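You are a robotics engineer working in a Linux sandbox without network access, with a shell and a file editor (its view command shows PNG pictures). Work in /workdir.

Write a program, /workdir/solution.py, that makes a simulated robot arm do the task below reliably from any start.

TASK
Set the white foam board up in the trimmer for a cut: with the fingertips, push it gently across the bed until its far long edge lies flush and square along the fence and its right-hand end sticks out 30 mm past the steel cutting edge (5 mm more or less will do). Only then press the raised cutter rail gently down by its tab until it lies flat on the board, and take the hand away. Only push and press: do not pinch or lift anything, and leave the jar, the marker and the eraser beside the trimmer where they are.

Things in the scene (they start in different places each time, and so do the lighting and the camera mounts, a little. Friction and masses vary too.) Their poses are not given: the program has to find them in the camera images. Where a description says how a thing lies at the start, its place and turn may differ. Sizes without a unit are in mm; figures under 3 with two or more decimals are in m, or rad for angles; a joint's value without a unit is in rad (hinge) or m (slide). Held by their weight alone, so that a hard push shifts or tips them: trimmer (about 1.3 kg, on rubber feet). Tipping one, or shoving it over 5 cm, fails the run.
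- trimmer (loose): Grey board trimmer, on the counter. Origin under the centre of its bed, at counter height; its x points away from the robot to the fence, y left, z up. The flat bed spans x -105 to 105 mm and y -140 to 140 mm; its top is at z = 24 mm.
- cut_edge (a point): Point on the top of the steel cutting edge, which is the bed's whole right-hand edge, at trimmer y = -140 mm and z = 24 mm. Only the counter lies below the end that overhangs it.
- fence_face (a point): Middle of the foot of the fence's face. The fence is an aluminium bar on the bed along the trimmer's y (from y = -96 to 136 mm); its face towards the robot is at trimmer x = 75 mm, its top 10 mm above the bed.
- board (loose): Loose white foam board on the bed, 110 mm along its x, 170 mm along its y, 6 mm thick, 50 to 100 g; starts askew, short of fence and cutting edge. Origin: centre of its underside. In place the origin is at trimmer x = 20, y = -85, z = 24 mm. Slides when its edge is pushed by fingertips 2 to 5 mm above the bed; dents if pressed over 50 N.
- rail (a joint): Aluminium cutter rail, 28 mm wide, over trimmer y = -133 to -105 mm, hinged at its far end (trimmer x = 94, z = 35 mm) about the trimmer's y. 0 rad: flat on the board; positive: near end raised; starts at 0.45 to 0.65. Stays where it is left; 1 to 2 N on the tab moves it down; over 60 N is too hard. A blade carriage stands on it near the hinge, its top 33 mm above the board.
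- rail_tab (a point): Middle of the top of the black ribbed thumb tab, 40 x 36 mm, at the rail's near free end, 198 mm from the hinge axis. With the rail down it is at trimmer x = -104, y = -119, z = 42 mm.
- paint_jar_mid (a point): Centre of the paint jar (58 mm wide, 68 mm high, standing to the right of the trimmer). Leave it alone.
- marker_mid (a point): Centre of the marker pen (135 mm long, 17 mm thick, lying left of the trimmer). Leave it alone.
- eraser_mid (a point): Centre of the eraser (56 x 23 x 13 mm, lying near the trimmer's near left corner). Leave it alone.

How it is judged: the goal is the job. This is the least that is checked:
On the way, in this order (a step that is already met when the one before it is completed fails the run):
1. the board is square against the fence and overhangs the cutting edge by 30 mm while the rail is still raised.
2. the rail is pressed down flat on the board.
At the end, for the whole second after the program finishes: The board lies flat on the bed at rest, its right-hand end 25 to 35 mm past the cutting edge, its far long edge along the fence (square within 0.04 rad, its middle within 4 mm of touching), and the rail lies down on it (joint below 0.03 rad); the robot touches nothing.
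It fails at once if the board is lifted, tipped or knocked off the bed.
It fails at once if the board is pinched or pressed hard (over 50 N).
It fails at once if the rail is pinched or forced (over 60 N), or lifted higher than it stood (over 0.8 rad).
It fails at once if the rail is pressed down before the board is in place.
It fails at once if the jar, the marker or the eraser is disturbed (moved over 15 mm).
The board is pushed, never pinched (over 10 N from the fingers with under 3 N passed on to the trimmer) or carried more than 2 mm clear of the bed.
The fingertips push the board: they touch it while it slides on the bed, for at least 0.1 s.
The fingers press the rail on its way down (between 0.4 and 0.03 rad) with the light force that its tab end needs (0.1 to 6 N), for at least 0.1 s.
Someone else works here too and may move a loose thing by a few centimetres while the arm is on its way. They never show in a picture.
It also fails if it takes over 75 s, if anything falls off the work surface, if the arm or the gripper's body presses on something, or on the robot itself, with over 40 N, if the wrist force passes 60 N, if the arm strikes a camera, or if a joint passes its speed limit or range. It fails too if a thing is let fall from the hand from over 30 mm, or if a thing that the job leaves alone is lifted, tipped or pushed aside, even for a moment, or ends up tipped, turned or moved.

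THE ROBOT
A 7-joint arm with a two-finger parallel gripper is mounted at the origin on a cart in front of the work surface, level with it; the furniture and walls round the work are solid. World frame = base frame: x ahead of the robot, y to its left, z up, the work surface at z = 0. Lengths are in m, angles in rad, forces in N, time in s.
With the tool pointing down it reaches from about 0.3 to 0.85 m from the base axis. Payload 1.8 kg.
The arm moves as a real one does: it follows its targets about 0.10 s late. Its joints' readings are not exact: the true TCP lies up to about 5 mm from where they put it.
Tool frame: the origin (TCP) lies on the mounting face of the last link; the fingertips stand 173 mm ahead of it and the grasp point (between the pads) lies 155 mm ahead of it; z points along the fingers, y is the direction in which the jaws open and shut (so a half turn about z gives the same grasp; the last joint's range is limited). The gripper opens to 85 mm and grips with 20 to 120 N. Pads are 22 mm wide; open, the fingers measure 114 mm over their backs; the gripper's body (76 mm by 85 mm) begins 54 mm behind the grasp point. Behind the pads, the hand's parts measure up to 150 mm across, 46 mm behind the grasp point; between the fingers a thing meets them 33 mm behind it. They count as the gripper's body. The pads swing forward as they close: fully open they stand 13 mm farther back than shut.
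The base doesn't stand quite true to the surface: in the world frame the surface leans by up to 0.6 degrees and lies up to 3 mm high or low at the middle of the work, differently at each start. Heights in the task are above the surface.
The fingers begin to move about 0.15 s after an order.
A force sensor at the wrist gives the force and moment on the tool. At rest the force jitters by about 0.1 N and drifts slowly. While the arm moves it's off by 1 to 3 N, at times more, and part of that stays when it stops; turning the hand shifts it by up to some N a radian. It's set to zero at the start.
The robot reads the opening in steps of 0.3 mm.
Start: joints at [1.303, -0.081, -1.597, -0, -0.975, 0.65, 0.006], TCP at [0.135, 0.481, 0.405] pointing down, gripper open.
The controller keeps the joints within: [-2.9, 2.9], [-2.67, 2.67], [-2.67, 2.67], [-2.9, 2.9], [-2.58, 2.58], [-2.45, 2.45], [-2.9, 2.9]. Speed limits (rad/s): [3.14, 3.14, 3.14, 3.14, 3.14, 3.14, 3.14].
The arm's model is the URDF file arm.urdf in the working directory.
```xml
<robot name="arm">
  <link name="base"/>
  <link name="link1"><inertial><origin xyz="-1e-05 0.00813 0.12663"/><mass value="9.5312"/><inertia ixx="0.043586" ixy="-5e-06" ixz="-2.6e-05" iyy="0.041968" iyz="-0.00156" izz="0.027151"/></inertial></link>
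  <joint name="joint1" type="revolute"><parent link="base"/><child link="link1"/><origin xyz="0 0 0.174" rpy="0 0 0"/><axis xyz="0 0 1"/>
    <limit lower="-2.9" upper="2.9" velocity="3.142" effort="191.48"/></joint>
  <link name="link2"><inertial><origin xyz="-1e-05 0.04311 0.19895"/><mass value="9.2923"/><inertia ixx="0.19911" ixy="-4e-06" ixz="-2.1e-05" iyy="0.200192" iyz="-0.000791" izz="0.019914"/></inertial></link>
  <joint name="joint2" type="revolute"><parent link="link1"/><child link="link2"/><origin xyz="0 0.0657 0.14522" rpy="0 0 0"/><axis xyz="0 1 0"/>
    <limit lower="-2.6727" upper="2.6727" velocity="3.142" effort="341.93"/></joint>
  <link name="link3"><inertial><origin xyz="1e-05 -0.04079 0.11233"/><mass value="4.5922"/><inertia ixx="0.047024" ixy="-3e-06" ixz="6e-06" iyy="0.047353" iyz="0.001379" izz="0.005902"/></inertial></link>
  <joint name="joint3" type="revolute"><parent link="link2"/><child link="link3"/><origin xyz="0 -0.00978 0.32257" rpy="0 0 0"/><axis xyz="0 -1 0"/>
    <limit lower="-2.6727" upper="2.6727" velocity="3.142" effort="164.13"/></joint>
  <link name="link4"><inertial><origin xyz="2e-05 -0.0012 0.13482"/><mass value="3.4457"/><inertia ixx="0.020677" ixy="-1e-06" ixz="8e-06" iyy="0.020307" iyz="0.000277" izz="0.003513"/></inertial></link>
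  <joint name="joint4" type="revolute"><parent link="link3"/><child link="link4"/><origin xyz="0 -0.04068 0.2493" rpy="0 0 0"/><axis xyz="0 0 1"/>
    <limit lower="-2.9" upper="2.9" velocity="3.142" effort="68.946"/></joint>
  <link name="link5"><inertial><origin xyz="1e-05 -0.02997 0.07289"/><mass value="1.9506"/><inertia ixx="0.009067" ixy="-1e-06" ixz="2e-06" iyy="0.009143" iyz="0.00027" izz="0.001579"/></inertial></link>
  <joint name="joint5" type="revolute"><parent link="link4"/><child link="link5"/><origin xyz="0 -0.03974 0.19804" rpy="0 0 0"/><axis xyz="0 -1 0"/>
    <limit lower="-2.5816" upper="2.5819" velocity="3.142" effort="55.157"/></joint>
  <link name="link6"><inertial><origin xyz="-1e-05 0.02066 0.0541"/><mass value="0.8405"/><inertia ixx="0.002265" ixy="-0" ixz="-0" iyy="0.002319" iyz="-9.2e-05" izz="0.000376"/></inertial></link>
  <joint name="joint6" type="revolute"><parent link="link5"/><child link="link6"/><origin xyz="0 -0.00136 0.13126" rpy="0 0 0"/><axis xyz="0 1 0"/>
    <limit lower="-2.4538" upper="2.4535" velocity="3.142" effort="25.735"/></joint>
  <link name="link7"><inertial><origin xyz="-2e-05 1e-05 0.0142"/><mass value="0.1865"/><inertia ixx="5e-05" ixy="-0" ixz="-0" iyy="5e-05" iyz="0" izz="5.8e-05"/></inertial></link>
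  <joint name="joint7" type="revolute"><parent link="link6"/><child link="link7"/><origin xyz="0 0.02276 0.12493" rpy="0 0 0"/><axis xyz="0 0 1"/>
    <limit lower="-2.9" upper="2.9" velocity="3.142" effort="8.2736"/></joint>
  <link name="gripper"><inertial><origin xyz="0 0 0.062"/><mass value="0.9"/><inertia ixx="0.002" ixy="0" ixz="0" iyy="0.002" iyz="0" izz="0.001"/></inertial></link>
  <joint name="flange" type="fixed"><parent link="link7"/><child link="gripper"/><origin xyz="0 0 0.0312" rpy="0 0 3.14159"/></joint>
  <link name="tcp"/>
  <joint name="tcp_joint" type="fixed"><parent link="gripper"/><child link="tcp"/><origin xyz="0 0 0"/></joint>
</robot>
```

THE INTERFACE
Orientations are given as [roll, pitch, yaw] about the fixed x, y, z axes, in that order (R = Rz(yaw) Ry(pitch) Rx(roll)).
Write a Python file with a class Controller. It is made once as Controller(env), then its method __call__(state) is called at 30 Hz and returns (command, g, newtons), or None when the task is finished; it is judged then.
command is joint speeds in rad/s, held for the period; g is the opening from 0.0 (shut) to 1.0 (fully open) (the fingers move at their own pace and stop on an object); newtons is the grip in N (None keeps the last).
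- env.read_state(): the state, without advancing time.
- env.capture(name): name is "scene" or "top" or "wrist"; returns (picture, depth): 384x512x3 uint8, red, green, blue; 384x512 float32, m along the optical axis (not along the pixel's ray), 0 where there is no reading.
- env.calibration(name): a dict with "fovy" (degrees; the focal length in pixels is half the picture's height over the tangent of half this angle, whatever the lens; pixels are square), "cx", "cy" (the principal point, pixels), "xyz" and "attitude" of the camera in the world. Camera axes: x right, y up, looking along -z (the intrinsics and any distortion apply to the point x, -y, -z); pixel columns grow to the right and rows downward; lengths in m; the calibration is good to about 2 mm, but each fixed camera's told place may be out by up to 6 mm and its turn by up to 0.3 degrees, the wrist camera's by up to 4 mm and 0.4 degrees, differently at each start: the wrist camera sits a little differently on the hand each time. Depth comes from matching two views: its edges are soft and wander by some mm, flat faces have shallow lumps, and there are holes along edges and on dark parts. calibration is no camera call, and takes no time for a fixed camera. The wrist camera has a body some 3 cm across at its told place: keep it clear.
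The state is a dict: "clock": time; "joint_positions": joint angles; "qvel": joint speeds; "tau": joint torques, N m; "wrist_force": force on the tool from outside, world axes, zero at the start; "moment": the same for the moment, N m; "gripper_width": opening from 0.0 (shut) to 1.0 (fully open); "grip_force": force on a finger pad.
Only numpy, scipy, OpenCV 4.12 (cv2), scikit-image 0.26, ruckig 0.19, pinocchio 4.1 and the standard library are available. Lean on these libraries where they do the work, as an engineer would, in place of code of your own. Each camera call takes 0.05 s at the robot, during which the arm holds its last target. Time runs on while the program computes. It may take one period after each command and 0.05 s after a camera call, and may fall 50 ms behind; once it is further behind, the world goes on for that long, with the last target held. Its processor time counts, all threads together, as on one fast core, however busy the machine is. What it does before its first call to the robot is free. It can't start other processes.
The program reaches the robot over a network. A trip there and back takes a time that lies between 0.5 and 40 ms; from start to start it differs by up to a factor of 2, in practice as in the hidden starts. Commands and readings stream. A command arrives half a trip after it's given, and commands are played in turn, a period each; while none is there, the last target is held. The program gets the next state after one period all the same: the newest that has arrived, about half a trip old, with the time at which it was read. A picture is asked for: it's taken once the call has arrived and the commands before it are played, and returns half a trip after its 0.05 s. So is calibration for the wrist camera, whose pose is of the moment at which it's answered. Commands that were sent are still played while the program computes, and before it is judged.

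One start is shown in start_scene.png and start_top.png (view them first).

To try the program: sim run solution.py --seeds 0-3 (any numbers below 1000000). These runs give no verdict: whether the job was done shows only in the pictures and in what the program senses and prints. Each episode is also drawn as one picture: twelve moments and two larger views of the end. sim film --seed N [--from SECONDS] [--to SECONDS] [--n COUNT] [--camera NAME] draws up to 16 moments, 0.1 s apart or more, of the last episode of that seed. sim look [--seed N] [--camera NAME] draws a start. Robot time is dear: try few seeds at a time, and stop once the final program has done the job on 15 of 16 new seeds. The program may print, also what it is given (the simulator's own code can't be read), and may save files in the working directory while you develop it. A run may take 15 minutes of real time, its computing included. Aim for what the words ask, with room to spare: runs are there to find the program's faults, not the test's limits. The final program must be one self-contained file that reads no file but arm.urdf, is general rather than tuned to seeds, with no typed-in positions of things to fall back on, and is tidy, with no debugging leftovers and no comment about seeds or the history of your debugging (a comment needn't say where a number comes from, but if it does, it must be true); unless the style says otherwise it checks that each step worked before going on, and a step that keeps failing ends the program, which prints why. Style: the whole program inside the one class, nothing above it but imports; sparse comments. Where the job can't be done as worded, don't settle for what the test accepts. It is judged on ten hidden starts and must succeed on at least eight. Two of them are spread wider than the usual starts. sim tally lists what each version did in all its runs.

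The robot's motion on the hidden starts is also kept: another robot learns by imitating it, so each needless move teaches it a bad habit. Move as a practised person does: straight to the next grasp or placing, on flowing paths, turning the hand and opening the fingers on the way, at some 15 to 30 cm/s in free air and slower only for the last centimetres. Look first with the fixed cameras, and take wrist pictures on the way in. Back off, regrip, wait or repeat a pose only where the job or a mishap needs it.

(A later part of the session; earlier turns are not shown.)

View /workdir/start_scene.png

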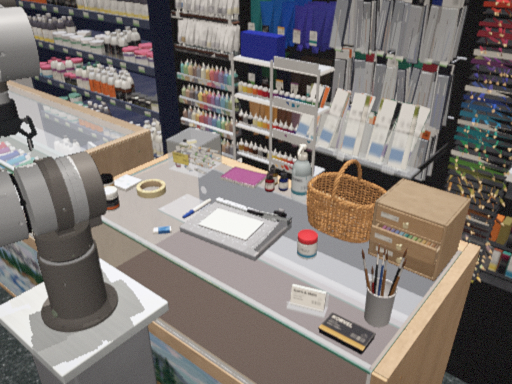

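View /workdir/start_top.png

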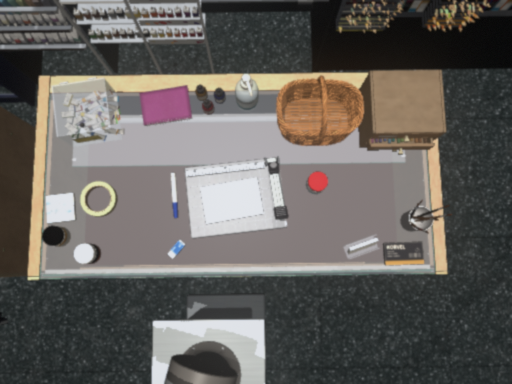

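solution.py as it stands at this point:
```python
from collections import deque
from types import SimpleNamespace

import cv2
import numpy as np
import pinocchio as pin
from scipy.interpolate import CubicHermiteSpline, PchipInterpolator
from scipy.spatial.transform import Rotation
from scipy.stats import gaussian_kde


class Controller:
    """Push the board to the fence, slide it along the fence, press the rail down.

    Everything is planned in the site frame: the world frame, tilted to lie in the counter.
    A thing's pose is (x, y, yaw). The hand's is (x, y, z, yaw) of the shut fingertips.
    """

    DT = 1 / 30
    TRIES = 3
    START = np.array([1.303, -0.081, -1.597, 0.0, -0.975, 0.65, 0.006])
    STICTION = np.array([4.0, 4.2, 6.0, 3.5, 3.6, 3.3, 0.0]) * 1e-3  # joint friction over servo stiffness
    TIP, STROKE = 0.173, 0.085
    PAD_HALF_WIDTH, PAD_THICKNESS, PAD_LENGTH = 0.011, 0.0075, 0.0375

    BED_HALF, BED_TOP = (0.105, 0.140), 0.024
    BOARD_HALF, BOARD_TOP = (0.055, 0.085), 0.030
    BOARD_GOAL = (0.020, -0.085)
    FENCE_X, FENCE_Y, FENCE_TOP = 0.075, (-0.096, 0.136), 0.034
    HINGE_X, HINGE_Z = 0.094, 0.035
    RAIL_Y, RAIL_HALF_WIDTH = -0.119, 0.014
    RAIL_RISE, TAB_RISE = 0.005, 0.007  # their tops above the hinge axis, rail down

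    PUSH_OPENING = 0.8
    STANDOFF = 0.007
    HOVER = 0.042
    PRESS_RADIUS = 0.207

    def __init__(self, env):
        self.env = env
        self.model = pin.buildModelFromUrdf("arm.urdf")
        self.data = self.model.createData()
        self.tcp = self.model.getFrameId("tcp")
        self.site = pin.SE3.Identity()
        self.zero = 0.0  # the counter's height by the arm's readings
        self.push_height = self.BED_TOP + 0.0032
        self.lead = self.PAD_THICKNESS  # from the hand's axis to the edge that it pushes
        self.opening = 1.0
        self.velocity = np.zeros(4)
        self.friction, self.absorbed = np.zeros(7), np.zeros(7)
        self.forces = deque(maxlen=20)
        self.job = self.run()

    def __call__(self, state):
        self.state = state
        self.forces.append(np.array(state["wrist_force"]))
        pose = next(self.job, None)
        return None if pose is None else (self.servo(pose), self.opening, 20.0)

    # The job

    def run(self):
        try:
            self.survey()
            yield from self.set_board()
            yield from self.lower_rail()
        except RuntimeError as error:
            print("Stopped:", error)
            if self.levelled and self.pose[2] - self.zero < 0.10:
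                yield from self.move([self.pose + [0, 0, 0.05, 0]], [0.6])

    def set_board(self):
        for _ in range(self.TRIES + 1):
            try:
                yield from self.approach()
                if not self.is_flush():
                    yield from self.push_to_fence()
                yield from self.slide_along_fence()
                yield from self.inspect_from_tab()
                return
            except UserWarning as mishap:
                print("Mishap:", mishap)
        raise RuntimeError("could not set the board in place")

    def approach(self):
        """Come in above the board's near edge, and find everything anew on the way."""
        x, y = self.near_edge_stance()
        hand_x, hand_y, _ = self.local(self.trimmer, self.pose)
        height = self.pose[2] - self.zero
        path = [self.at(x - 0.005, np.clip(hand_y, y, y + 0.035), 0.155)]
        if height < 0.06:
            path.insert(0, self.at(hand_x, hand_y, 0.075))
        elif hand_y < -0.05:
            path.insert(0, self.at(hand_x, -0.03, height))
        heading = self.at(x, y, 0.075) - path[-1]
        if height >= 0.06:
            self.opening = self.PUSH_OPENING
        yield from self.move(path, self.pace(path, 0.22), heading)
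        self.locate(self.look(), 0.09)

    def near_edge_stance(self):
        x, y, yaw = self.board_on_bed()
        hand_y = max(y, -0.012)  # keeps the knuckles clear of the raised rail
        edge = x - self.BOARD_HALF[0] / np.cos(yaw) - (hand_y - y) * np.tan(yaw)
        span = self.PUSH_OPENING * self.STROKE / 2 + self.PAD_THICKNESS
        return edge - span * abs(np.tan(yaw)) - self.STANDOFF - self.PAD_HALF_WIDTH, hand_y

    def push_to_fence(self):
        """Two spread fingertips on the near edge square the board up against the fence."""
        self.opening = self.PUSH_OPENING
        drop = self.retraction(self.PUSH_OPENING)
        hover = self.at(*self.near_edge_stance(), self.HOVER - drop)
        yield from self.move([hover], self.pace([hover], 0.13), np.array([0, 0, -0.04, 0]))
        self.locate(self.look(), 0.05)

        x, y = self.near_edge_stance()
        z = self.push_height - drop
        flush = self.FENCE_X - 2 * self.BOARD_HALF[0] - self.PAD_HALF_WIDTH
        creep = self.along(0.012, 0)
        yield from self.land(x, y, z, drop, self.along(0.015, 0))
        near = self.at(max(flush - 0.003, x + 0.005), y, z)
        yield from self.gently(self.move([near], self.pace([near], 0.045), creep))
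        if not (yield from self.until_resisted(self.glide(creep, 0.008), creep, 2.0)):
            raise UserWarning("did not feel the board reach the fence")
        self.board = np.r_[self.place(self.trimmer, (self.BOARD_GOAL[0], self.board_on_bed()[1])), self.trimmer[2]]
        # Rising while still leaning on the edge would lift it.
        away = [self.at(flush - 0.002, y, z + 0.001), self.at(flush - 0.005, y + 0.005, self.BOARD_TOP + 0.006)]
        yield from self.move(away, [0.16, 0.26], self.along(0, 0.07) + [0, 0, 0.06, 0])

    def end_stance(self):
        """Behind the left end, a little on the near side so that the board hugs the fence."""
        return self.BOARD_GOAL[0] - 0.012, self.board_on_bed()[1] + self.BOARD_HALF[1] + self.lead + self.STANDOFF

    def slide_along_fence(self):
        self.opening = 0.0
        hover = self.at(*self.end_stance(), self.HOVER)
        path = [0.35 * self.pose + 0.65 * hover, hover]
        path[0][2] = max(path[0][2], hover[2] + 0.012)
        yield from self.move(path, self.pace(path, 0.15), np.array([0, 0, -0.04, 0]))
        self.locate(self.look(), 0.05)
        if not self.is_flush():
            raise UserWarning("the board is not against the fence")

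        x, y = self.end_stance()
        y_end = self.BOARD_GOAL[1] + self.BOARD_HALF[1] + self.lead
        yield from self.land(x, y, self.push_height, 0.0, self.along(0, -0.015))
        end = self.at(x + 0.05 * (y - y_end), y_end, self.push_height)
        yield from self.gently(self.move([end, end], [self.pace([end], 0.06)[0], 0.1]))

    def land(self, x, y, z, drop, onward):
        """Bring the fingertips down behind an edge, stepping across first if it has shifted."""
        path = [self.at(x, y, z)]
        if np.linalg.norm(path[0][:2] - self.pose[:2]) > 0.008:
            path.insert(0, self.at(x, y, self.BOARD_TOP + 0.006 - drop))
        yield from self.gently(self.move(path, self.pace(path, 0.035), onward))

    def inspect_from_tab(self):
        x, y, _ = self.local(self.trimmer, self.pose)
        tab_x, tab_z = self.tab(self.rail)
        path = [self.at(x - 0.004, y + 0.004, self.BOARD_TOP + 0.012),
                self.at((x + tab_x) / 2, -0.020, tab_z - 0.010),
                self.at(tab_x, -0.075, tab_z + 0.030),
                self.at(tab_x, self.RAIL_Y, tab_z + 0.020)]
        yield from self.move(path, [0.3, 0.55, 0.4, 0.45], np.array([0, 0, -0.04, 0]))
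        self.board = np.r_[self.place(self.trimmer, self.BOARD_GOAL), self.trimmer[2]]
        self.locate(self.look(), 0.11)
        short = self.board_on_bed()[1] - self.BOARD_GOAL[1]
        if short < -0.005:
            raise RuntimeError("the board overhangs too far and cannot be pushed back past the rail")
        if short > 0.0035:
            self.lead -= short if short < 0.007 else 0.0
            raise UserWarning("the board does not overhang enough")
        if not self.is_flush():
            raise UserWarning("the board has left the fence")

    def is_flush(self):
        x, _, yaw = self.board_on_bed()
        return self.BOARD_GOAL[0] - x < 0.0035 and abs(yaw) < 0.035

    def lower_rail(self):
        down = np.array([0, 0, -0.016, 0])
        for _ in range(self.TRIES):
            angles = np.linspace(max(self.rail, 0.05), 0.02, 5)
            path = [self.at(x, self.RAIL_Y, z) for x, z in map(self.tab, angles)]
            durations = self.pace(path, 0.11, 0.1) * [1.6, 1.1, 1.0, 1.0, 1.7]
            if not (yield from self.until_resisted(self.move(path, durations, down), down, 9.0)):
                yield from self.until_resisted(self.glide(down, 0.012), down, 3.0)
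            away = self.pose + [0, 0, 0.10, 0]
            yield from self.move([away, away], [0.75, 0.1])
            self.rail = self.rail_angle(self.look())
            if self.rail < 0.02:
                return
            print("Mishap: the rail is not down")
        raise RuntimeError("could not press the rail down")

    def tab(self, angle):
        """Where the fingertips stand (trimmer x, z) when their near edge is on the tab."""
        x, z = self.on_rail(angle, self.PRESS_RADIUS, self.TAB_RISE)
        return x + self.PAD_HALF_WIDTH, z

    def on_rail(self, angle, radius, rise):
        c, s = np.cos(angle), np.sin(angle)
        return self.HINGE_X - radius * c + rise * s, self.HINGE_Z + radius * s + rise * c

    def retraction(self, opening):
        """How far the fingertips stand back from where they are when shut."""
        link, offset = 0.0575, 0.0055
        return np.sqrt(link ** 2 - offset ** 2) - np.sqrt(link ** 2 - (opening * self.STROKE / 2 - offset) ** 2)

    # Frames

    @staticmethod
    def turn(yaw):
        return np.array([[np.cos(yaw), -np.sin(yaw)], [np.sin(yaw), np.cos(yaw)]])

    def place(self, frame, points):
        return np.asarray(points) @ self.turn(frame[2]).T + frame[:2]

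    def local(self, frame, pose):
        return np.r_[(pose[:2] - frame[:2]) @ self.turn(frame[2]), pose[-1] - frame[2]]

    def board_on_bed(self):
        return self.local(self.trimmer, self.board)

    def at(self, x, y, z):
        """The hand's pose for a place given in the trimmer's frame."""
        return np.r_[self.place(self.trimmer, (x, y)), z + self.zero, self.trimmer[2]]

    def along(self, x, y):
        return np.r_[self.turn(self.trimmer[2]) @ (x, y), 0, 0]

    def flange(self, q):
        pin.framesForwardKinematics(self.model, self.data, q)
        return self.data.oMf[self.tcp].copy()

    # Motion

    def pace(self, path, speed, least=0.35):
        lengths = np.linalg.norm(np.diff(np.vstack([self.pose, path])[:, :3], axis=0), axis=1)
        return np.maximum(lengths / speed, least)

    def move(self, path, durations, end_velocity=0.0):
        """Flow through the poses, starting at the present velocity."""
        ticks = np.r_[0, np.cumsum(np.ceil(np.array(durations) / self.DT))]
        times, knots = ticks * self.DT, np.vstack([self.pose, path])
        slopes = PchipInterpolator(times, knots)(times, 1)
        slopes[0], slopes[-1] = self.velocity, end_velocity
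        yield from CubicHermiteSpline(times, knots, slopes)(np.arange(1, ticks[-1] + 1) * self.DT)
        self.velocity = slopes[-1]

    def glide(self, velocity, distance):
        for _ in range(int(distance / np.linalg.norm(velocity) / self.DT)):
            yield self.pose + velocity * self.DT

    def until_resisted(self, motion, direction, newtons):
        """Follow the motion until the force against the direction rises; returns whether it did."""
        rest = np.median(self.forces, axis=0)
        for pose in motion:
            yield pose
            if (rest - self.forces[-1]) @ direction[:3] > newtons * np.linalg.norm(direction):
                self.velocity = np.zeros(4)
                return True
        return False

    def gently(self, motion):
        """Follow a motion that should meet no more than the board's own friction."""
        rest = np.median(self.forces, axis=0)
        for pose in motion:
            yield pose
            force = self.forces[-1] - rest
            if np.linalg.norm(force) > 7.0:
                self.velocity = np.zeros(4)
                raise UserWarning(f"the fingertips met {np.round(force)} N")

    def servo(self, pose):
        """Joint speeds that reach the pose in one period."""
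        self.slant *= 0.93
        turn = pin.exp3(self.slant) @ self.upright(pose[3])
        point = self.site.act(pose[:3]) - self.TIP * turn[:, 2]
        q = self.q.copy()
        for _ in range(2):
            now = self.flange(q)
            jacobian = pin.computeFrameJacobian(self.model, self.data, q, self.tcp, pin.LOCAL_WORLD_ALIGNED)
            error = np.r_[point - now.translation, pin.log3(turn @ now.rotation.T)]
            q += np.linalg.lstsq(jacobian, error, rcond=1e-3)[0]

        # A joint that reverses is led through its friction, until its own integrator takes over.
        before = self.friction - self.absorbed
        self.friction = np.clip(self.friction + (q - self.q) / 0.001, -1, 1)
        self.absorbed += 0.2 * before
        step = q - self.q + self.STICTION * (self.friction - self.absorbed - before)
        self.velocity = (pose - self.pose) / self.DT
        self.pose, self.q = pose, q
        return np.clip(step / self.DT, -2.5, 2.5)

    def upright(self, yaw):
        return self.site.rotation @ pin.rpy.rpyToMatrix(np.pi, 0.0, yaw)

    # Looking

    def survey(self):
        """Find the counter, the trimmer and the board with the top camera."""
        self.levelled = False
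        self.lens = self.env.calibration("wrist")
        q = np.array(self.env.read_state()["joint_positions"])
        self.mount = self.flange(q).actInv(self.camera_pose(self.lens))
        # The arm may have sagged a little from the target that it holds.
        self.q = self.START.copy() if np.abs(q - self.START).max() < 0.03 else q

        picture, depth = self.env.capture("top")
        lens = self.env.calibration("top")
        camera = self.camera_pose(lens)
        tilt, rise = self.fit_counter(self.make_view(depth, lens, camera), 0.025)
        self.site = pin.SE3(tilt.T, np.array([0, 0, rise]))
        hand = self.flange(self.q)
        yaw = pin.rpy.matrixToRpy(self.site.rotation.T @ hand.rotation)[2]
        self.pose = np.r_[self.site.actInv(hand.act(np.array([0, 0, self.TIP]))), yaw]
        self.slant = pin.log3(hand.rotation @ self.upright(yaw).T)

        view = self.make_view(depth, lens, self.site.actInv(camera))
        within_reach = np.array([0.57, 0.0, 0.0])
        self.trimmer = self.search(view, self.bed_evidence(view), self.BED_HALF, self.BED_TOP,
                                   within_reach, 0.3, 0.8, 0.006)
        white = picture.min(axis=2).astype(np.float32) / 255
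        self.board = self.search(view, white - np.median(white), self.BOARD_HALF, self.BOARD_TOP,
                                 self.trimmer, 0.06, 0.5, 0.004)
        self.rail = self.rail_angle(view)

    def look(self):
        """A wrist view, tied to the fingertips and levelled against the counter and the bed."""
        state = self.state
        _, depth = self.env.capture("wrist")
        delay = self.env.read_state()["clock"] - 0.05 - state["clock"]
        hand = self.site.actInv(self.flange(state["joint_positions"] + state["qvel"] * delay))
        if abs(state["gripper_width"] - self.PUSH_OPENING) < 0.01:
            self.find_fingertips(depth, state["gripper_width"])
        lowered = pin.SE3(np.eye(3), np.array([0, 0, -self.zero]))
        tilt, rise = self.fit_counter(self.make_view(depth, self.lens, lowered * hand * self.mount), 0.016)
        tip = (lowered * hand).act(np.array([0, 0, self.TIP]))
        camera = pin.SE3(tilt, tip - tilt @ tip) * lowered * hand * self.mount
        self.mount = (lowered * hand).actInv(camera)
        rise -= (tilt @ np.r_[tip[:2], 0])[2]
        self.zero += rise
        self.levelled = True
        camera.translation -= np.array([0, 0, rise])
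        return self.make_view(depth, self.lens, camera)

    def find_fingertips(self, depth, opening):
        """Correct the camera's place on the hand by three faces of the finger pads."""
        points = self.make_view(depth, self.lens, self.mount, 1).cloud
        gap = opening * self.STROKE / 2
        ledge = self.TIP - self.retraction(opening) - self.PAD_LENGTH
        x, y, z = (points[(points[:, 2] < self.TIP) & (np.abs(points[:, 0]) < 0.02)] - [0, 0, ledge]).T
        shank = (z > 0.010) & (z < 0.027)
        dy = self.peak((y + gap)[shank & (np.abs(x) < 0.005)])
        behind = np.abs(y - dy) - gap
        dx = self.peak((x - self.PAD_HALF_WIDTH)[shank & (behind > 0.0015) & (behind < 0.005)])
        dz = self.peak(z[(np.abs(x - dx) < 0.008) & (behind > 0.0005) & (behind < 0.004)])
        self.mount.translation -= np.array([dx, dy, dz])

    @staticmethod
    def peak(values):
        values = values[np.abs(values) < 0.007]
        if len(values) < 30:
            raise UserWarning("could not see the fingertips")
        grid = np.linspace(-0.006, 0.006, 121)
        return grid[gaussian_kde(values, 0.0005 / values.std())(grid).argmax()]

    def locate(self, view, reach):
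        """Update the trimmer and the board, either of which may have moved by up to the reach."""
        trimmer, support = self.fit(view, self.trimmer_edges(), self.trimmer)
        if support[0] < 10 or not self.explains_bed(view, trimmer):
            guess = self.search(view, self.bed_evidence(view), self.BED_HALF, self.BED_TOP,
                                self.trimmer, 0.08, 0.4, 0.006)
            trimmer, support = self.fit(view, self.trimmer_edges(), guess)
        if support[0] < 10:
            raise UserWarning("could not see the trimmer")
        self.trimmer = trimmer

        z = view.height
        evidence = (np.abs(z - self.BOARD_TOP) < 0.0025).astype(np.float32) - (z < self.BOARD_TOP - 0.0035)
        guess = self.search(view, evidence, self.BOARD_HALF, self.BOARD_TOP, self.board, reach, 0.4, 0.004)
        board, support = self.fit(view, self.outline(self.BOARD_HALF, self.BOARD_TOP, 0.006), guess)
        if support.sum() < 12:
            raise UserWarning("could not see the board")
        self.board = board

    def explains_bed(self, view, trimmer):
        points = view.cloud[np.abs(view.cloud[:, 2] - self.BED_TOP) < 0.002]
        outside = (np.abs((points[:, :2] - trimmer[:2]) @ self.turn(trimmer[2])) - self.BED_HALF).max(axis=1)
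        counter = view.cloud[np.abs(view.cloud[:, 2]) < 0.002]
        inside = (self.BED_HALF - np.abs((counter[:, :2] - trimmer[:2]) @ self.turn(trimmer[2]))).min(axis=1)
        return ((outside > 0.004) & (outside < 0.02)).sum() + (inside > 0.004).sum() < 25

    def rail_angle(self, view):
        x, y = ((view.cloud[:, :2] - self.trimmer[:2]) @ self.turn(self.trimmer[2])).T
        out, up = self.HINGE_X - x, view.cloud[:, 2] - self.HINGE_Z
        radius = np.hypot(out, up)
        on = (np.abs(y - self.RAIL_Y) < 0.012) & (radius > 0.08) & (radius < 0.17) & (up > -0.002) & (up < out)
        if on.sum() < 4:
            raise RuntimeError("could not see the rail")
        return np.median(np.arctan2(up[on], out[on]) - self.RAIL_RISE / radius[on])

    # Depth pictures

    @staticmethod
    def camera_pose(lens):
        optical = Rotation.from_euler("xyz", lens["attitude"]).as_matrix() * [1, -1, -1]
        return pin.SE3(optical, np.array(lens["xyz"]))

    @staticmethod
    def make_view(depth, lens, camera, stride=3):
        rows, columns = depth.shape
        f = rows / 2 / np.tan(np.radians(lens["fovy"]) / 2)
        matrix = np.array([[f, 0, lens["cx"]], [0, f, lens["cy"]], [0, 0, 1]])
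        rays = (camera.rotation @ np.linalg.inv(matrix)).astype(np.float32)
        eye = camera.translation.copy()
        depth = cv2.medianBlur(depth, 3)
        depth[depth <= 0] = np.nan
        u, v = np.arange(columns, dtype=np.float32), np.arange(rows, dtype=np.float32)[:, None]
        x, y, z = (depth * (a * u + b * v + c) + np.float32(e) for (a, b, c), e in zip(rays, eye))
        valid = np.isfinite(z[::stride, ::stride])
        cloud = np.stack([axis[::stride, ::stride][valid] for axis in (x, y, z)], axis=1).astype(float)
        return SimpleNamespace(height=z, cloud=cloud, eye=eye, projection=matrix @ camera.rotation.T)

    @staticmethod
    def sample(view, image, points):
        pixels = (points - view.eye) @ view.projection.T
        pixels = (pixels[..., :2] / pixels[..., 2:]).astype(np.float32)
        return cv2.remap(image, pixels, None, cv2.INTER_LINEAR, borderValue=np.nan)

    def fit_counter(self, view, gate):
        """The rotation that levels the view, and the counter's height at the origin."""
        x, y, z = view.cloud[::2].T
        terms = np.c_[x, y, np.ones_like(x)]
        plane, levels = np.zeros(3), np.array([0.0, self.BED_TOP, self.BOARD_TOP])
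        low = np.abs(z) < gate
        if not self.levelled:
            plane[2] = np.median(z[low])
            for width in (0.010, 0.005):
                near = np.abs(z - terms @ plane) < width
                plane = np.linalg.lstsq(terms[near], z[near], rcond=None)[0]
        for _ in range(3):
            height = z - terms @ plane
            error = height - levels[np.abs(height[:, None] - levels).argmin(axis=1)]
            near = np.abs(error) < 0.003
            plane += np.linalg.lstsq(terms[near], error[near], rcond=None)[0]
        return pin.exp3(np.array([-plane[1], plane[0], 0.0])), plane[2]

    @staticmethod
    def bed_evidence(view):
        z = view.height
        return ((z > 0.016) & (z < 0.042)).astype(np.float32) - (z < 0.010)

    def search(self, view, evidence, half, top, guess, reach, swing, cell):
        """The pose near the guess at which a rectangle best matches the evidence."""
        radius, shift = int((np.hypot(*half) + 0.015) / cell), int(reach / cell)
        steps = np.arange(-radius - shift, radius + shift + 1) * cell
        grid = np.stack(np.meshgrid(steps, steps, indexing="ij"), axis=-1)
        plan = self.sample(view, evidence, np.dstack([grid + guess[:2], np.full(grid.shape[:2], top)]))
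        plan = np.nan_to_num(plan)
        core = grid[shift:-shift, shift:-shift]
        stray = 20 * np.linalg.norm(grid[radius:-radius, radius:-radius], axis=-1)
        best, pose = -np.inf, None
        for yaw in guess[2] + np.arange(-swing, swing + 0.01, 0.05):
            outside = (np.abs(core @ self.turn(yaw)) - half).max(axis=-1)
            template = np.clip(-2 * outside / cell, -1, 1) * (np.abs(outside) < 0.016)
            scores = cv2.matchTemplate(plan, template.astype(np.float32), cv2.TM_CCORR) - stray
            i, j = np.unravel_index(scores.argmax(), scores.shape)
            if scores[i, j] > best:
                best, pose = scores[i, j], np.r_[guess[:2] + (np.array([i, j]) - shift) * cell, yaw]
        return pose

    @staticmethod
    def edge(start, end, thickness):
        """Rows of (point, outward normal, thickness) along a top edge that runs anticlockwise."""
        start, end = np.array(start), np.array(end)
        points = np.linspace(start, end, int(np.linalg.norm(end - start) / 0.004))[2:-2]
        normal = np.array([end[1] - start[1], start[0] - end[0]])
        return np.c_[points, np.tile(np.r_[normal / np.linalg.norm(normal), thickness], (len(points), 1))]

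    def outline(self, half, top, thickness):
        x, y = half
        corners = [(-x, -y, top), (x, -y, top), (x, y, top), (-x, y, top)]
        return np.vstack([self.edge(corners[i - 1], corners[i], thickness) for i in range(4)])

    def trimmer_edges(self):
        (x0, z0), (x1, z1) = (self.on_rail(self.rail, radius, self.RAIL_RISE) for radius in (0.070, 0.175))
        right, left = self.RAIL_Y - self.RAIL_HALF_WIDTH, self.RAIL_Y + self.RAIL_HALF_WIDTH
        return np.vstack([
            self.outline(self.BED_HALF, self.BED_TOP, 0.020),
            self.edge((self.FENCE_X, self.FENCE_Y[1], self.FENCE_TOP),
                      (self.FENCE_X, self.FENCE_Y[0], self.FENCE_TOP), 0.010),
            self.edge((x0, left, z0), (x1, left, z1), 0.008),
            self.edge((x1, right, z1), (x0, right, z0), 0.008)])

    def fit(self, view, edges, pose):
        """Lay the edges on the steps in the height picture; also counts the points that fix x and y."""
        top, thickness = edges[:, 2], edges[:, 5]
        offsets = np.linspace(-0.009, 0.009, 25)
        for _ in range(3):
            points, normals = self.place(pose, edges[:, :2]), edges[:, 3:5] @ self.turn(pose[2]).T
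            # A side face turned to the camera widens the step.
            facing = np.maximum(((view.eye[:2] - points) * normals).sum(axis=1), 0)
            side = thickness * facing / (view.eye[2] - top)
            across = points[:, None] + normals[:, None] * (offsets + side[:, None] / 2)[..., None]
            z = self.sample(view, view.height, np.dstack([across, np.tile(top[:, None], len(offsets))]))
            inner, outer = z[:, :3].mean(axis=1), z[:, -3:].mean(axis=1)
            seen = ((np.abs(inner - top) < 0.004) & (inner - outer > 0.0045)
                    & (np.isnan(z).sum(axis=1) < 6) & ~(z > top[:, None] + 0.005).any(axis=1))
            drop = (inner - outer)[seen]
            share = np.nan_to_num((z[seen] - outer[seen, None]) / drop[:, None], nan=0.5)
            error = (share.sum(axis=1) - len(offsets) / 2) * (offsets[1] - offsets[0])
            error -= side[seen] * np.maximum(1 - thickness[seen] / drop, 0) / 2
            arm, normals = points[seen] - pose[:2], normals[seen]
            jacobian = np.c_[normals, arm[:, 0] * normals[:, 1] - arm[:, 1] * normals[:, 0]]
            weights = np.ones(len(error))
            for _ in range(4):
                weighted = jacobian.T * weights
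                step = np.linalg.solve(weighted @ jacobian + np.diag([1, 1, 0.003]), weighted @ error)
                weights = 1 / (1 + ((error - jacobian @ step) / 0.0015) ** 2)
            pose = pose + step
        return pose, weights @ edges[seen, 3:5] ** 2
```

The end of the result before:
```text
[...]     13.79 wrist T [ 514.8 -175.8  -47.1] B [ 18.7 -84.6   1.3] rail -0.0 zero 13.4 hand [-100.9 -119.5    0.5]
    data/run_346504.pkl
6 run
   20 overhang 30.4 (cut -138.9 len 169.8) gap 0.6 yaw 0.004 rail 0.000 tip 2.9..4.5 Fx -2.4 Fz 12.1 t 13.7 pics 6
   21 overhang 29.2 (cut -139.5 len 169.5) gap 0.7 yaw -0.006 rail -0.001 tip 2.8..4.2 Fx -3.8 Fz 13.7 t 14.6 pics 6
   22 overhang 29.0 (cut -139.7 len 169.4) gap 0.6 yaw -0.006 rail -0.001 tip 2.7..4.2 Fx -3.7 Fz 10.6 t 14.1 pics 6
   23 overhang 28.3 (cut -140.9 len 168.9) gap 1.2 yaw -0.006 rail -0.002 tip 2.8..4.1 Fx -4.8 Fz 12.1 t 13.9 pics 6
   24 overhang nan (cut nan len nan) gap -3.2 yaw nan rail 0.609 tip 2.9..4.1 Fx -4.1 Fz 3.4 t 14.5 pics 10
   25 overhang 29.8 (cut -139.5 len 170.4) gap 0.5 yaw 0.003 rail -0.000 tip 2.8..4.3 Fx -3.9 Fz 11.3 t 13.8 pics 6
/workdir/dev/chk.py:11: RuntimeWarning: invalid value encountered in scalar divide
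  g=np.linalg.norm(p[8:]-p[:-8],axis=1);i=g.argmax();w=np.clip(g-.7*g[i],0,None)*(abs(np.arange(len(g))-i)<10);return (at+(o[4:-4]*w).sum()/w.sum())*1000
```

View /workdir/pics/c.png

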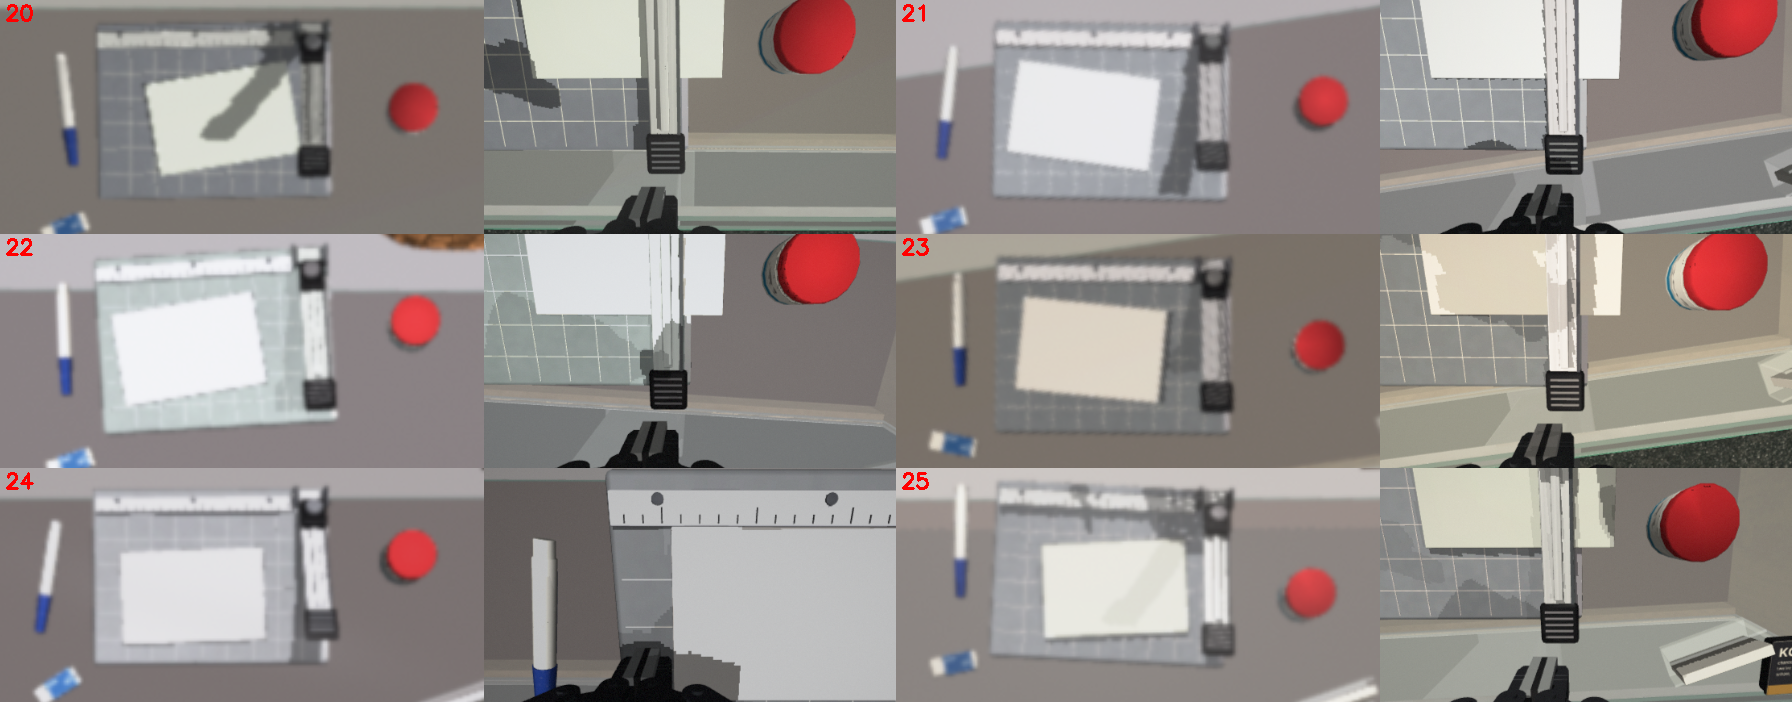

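```bash
cd /workdir; python - <<'E'
s=open('solution.py').read()
def rep(a,b,n=1):
    global s
    assert s.count(a)>=1,a
    s=s.replace(a,b)
rep('''    DT = 1 / 30
''','''    class Mishap(Exception):
        """A step went wrong in a way that is worth another try."""

    DT = 1 / 30
''')
rep("UserWarning","self.Mishap")
rep("0.011, 0.0075, 0.0375","0.011, 0.0065, 0.0375")
rep("    BED_HALF, BED_TOP = (0.105, 0.140), 0.024\n","    BED_HALF, BED_TOP = (0.105, 0.140), 0.024\n    BED_SEEN_HALF = (0.104, 0.139)  # as it shows in the depth pictures\n")
rep("self.outline(self.BED_HALF, self.BED_TOP, 0.020)","self.outline(self.BED_SEEN_HALF, self.BED_TOP, 0.020)")
rep("""        self.push_height = self.BED_TOP + 0.0032
""","")
rep("self.push_height","self.PUSH_HEIGHT")
rep("    PUSH_OPENING = 0.8\n","    PUSH_OPENING = 0.8\n    PUSH_HEIGHT = BED_TOP + 0.003\n")
rep("""        self.opening = 1.0
""","""        self.levelled = False
        self.opening = self.PUSH_OPENING
""")
rep("""        self.levelled = False
        self.lens""","        self.lens")
rep("""        if height >= 0.06:
            self.opening = self.PUSH_OPENING
""","")
rep("""                self.velocity = np.zeros(4)
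                raise self.Mishap(f"the""","""                self.velocity = np.zeros(4)
                yield from self.move([self.pose + 0.015 * np.r_[force / np.linalg.norm(force), 0]], [0.3])
                raise self.Mishap(f"the""")
rep("""        self.locate(self.look(), 0.11)
""","""        view = self.look()
        self.rail = self.rail_angle(view)
        self.locate(view, 0.11)
""")
rep("""            self.rail = self.rail_angle(self.look())
            if self.rail < 0.02:
                return
            print("Mishap: the rail is not down")
        raise RuntimeError("could not press the rail down")
""","""            view = self.look()
            self.rail = self.rail_angle(view)
            if self.rail < 0.02:
                break
            print("Mishap: the rail is not down")
        else:
            raise RuntimeError("could not press the rail down")
        self.locate(view, 0.02)
        if not self.is_flush() or abs(self.board_on_bed()[1] - self.BOARD_GOAL[1]) > 0.005:
            raise RuntimeError("the board shifted under the rail")
""")
rep("except RuntimeError as error","except (RuntimeError, self.Mishap) as error")
rep("""        white = picture.min(axis=2).astype(np.float32) / 255
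        self.board = self.search(view, white - np.median(white), self.BOARD_HALF, self.BOARD_TOP,
                                 self.trimmer, 0.06, 0.5, 0.004)
""","""        self.board = self.search(view, self.white_evidence(view, picture), self.BOARD_HALF, self.BOARD_TOP,
                                 self.trimmer, 0.06, 0.5, 0.004)
""")
rep('''    def search(self''','''    def white_evidence(self, view, picture):
        """Brighter or darker than the mean of the open bed, of which the board covers half."""
        x, y = np.meshgrid(np.linspace(-0.10, 0.07, 30), np.linspace(-0.10, 0.135, 30))
        bed = np.dstack([self.place(self.trimmer, np.dstack([x, y])), np.full_like(x, self.BED_TOP)])
        white = picture.min(axis=2).astype(np.float32)
        brighter = np.sign(white - np.nanmean(self.sample(view, white, bed)))
        return np.where((view.height > 0.016) & (view.height < 0.042), brighter, np.float32(-1))

    def search(self''')
rep("(np.abs(outside) < 0.016)","(outside < 0.016)")
rep("""        if support[0] < 10 or not self.explains_bed(view, trimmer):""","""        if support.sum() < 15 or not self.explains_bed(view, trimmer):""")
rep("""        if support[0] < 10:
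""","""        if support.sum() < 15:
""")
rep("(inner - outer > 0.0045)","(inner - outer > 0.003)")
rep("error -= side[seen] * np.maximum(1 - thickness[seen] / drop, 0) / 2","error -= side[seen] * np.where(drop > thickness[seen], 1 - thickness[seen] / drop, drop / thickness[seen] - 1) / 2")
open('solution.py','w').write(s)
E
cat > dev/replay.py <<'E'
import pickle,numpy as np,cv2,re,sys,glob,pinocchio as pin,time
sys.path.insert(0,'.')
from solution import Controller
np.set_printoptions(precision=1,suppress=True,linewidth=200)
for fn in sorted(glob.glob('data/run_*.pkl')):
    D=pickle.load(open(fn,'rb'));c=Controller(None);print(fn)
    f0=c.fit;sup=[]
    def f(*a):
        r=f0(*a);sup.append(r[1]);return r
    c.fit=f
    for i,p in enumerate(D['pics']):
        if 'cam' not in p: continue
        v=c.make_view(p['d'],p['lens'],pin.SE3(p['cam']));sup.clear();t=time.process_time()
        if i==0:
            c.trimmer=c.search(v,c.bed_evidence(v),c.BED_HALF,c.BED_TOP,np.array([.57,0,0]),.3,.8,.006)
            c.board=c.search(v,c.white_evidence(v,p['im']),c.BOARD_HALF,c.BOARD_TOP,c.trimmer,.06,.5,.004);c.rail=c.rail_angle(v)
        else:
            if i>2: c.board=np.r_[c.place(c.trimmer,(.02,c.board_on_bed()[1] if i==3 or len(D['pics'])>6 else -.085)),c.trimmer[2]]
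            if i>3 and len(D['pics'])==6: c.rail=c.rail_angle(v)
            try: c.locate(v,.05)
            except c.Mishap as e: print(e)
        try: r=round(c.rail_angle(v),3)
        except RuntimeError: r=None
        print('  ',i,c.trimmer*1000,c.board_on_bed()*1000,r,*sup,round(time.process_time()-t,3))
E
OMP_NUM_THREADS=1 python dev/replay.py
```

```text
data/run_268504.pkl
   0 [ 504. -150.    0.] [-24.  28.  50.] 0.609 0.045
   1 [ 511.8 -149.5    9.5] [-24.2  21.8  25.5] 0.593 [55.3 44.7] [30.3 33.3] 0.019
   2 [ 513.3 -149.5    9.5] [-24.8  21.8  32.2] None [48.3  0. ] [32.3 20.2] 0.018
   3 [ 513.1 -148.4    9.1] [20.4 18.6  0.6] None [31.7 16.1] [18. 13.] 0.019
   4 [ 511.4 -149.1   11.3] [19.6 19.2  1.7] 0.587 [84.7 58.7] [30.8 36.5] 0.018
   5 [ 513.2 -148.5    9.4] [20.3 18.6  5.8] None [31.4 18. ] [19.5 13.9] 0.018
   6 [ 512.1 -149.2   10.6] [19.3 19.2 -3.9] 0.584 [42.6 57.7] [28.9 36.8] 0.018
   7 [ 513.2 -148.5    9. ] [20.  18.7  7.7] None [30.7 18.1] [18.4 13. ] 0.019
   8 [ 511.8 -149.2   14.5] [19.2 19.1 -8. ] 0.584 [38.9 58.2] [30.7 35.8] 0.019
   9 [ 513.6 -148.7   12.5] [20.  18.6  4.6] None [31.2 18.1] [18.5 13.4] 0.018
data/run_346504.pkl
   0 [ 504. -180.    0.] [-16.   0.  50.] 0.426 0.042
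   1 [ 514.7 -175.9  -44.7] [-17.7  -5.2  88.4] 0.473 [58.8 36.1] [32.6 37.7] 0.019
   2 [ 515.3 -176.   -47. ] [-18.1  -4.3  91.8] None [40.9 10.6] [35.2 19.8] 0.019
   3 [ 516.4 -173.7  -47. ] [ 19.5 -11.5   4.3] None [79.3 23.9] [20.2 13. ] 0.019
   4 [ 513.8 -176.2  -45.5] [ 19.6 -84.2  -0.2] 0.472 [33.2 39. ] [22.7 33.1] 0.02
   5 [ 513.4 -176.4  -53.2] [ 20.5 -83.2   8.1] 0.0 [33.5 31.7] [27.3 24.9] 0.02
data/run_631492.pkl
   0 [ 492.  -96. -150.] [  -8.1   27.1 -100. ] 0.509 0.042
   1 [ 489.9  -91.6 -153.4] [ -6.5  26.  -88.8] None [56.1 51.5] [31.1 33.8] 0.019
   2 [ 491.2  -91.8 -151.8] [ -6.9  26.6 -87.3] None [40.8  0. ] [35.9 17.3] 0.019
   3 [ 490.5  -89.8 -153.6] [ 22.8  45.8 -57.9] None [61.9 16.5] [12.1  0. ] 0.016
   4 [ 489.8  -91.8 -146.9] [ 18.6 -84.   -6.7] 0.586 [34.  41.4] [21.  35.4] 0.02
   5 [ 489.5  -92.8 -148.2] [ 19.5 -82.8  -6.9] -0.001 [33.7 31.7] [25.  25.1] 0.02
data/run_722480.pkl
   0 [480. -18.   0.] [-12.  -8. 150.] 0.608 0.041
   1 [482.3  -9.9  13.5] [-10.7  -7.9 157.7] 0.593 [53.8 20.4] [29.8 34.6] 0.019
   2 [484.3  -8.1  14.6] [-11.1  -9.9 160.1] None [40.8 13.4] [34.6 20.6] 0.018
   3 [484.3  -6.5  15.1] [ 20.  -19.8   7.9] None [80.  23.2] [17.7 14.1] 0.017
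   4 [482.1  -8.6  14.3] [ 20.5 -85.6   9.9] 0.589 [39.5 38.5] [20.8 41.4] 0.019
   5 [482.5  -9.5  15.3] [ 19.5 -83.5   0.5] 0.0 [35.  29.1] [25.5 22.9] 0.02
data/run_731540.pkl
   0 [540. -30.   0.] [ -8.  28. 150.] 0.478 0.042
   1 [546.9 -29.8  71.7] [ -9.6  31.4 103.6] 0.456 [55.  43.1] [31.4 35.3] 0.018
   2 [548.  -29.8  68.2] [-10.2  31.4 110.6] None [43.9  0. ] [35.5 23. ] 0.018
   3 [548.4 -29.2  69.2] [19.8 25.2  0.5] None [63.5 16.5] [18.2 13.7] 0.018
   4 [546.5 -30.8  75.9] [ 18.9 -84.   -3.7] 0.454 [38.3 38.4] [24.2 35.9] 0.019
   5 [546.2 -31.5  69.8] [ 20.1 -83.3  -0.4] -0.0 [33.6 31.4] [24.9 25.4] 0.019
data/run_832510.pkl
   0 [ 510.  -42. -150.] [-10.7  -9.7 100. ] 0.529 0.044
   1 [ 509.1  -43.4 -131.4] [ -8.7  -8.1 102.4] 0.532 [56.6 53.5] [29.7 34.1] 0.018
   2 [ 510.3  -45.2 -135.2] [ -9.5  -7.1 113.3] None [39.  14.9] [33.8 24.4] 0.018
   3 [ 510.5  -44.1 -132.6] [ 20.1 -14.4   2.9] None [79.5 22.9] [19.3 14.1] 0.018
   4 [ 508.4  -44.6 -138.9] [ 20.6 -84.8   5.1] 0.537 [33.5 38.8] [22.5 39.5] 0.019
   5 [ 508.6  -44.9 -135.2] [ 19.7 -84.4  -2.6] -0.001 [35.9 32. ] [22.7 24.6] 0.019
data/run_929534.pkl
   0 [ 534.  -84. -150.] [  -9.3   35.  -150. ] 0.604 0.042
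   1 [ 529.2  -84.6 -159.7] [  -6.1   31.3 -121.5] None [56.8 34.9] [32.4 33.5] 0.019
   2 [ 530.1  -84.7 -160.7] [  -6.9   31.3 -125.3] None [40.8  0. ] [34.9 18.2] 0.019
   3 [ 529.6  -84.5 -162. ] [ 21.1  39.3 -39.4] None [59.2 16.3] [14.  11.6] 0.018
   4 [ 529.3  -85.8 -152.1] [ 18.8 -84.2 -11.5] 0.635 [34.9 39.9] [20.9 41.4] 0.018
   5 [ 528.4  -85.9 -150. ] [ 19.8 -83.5  -6.2] -0.001 [34.2 30. ] [24.6 23.4] 0.018
```

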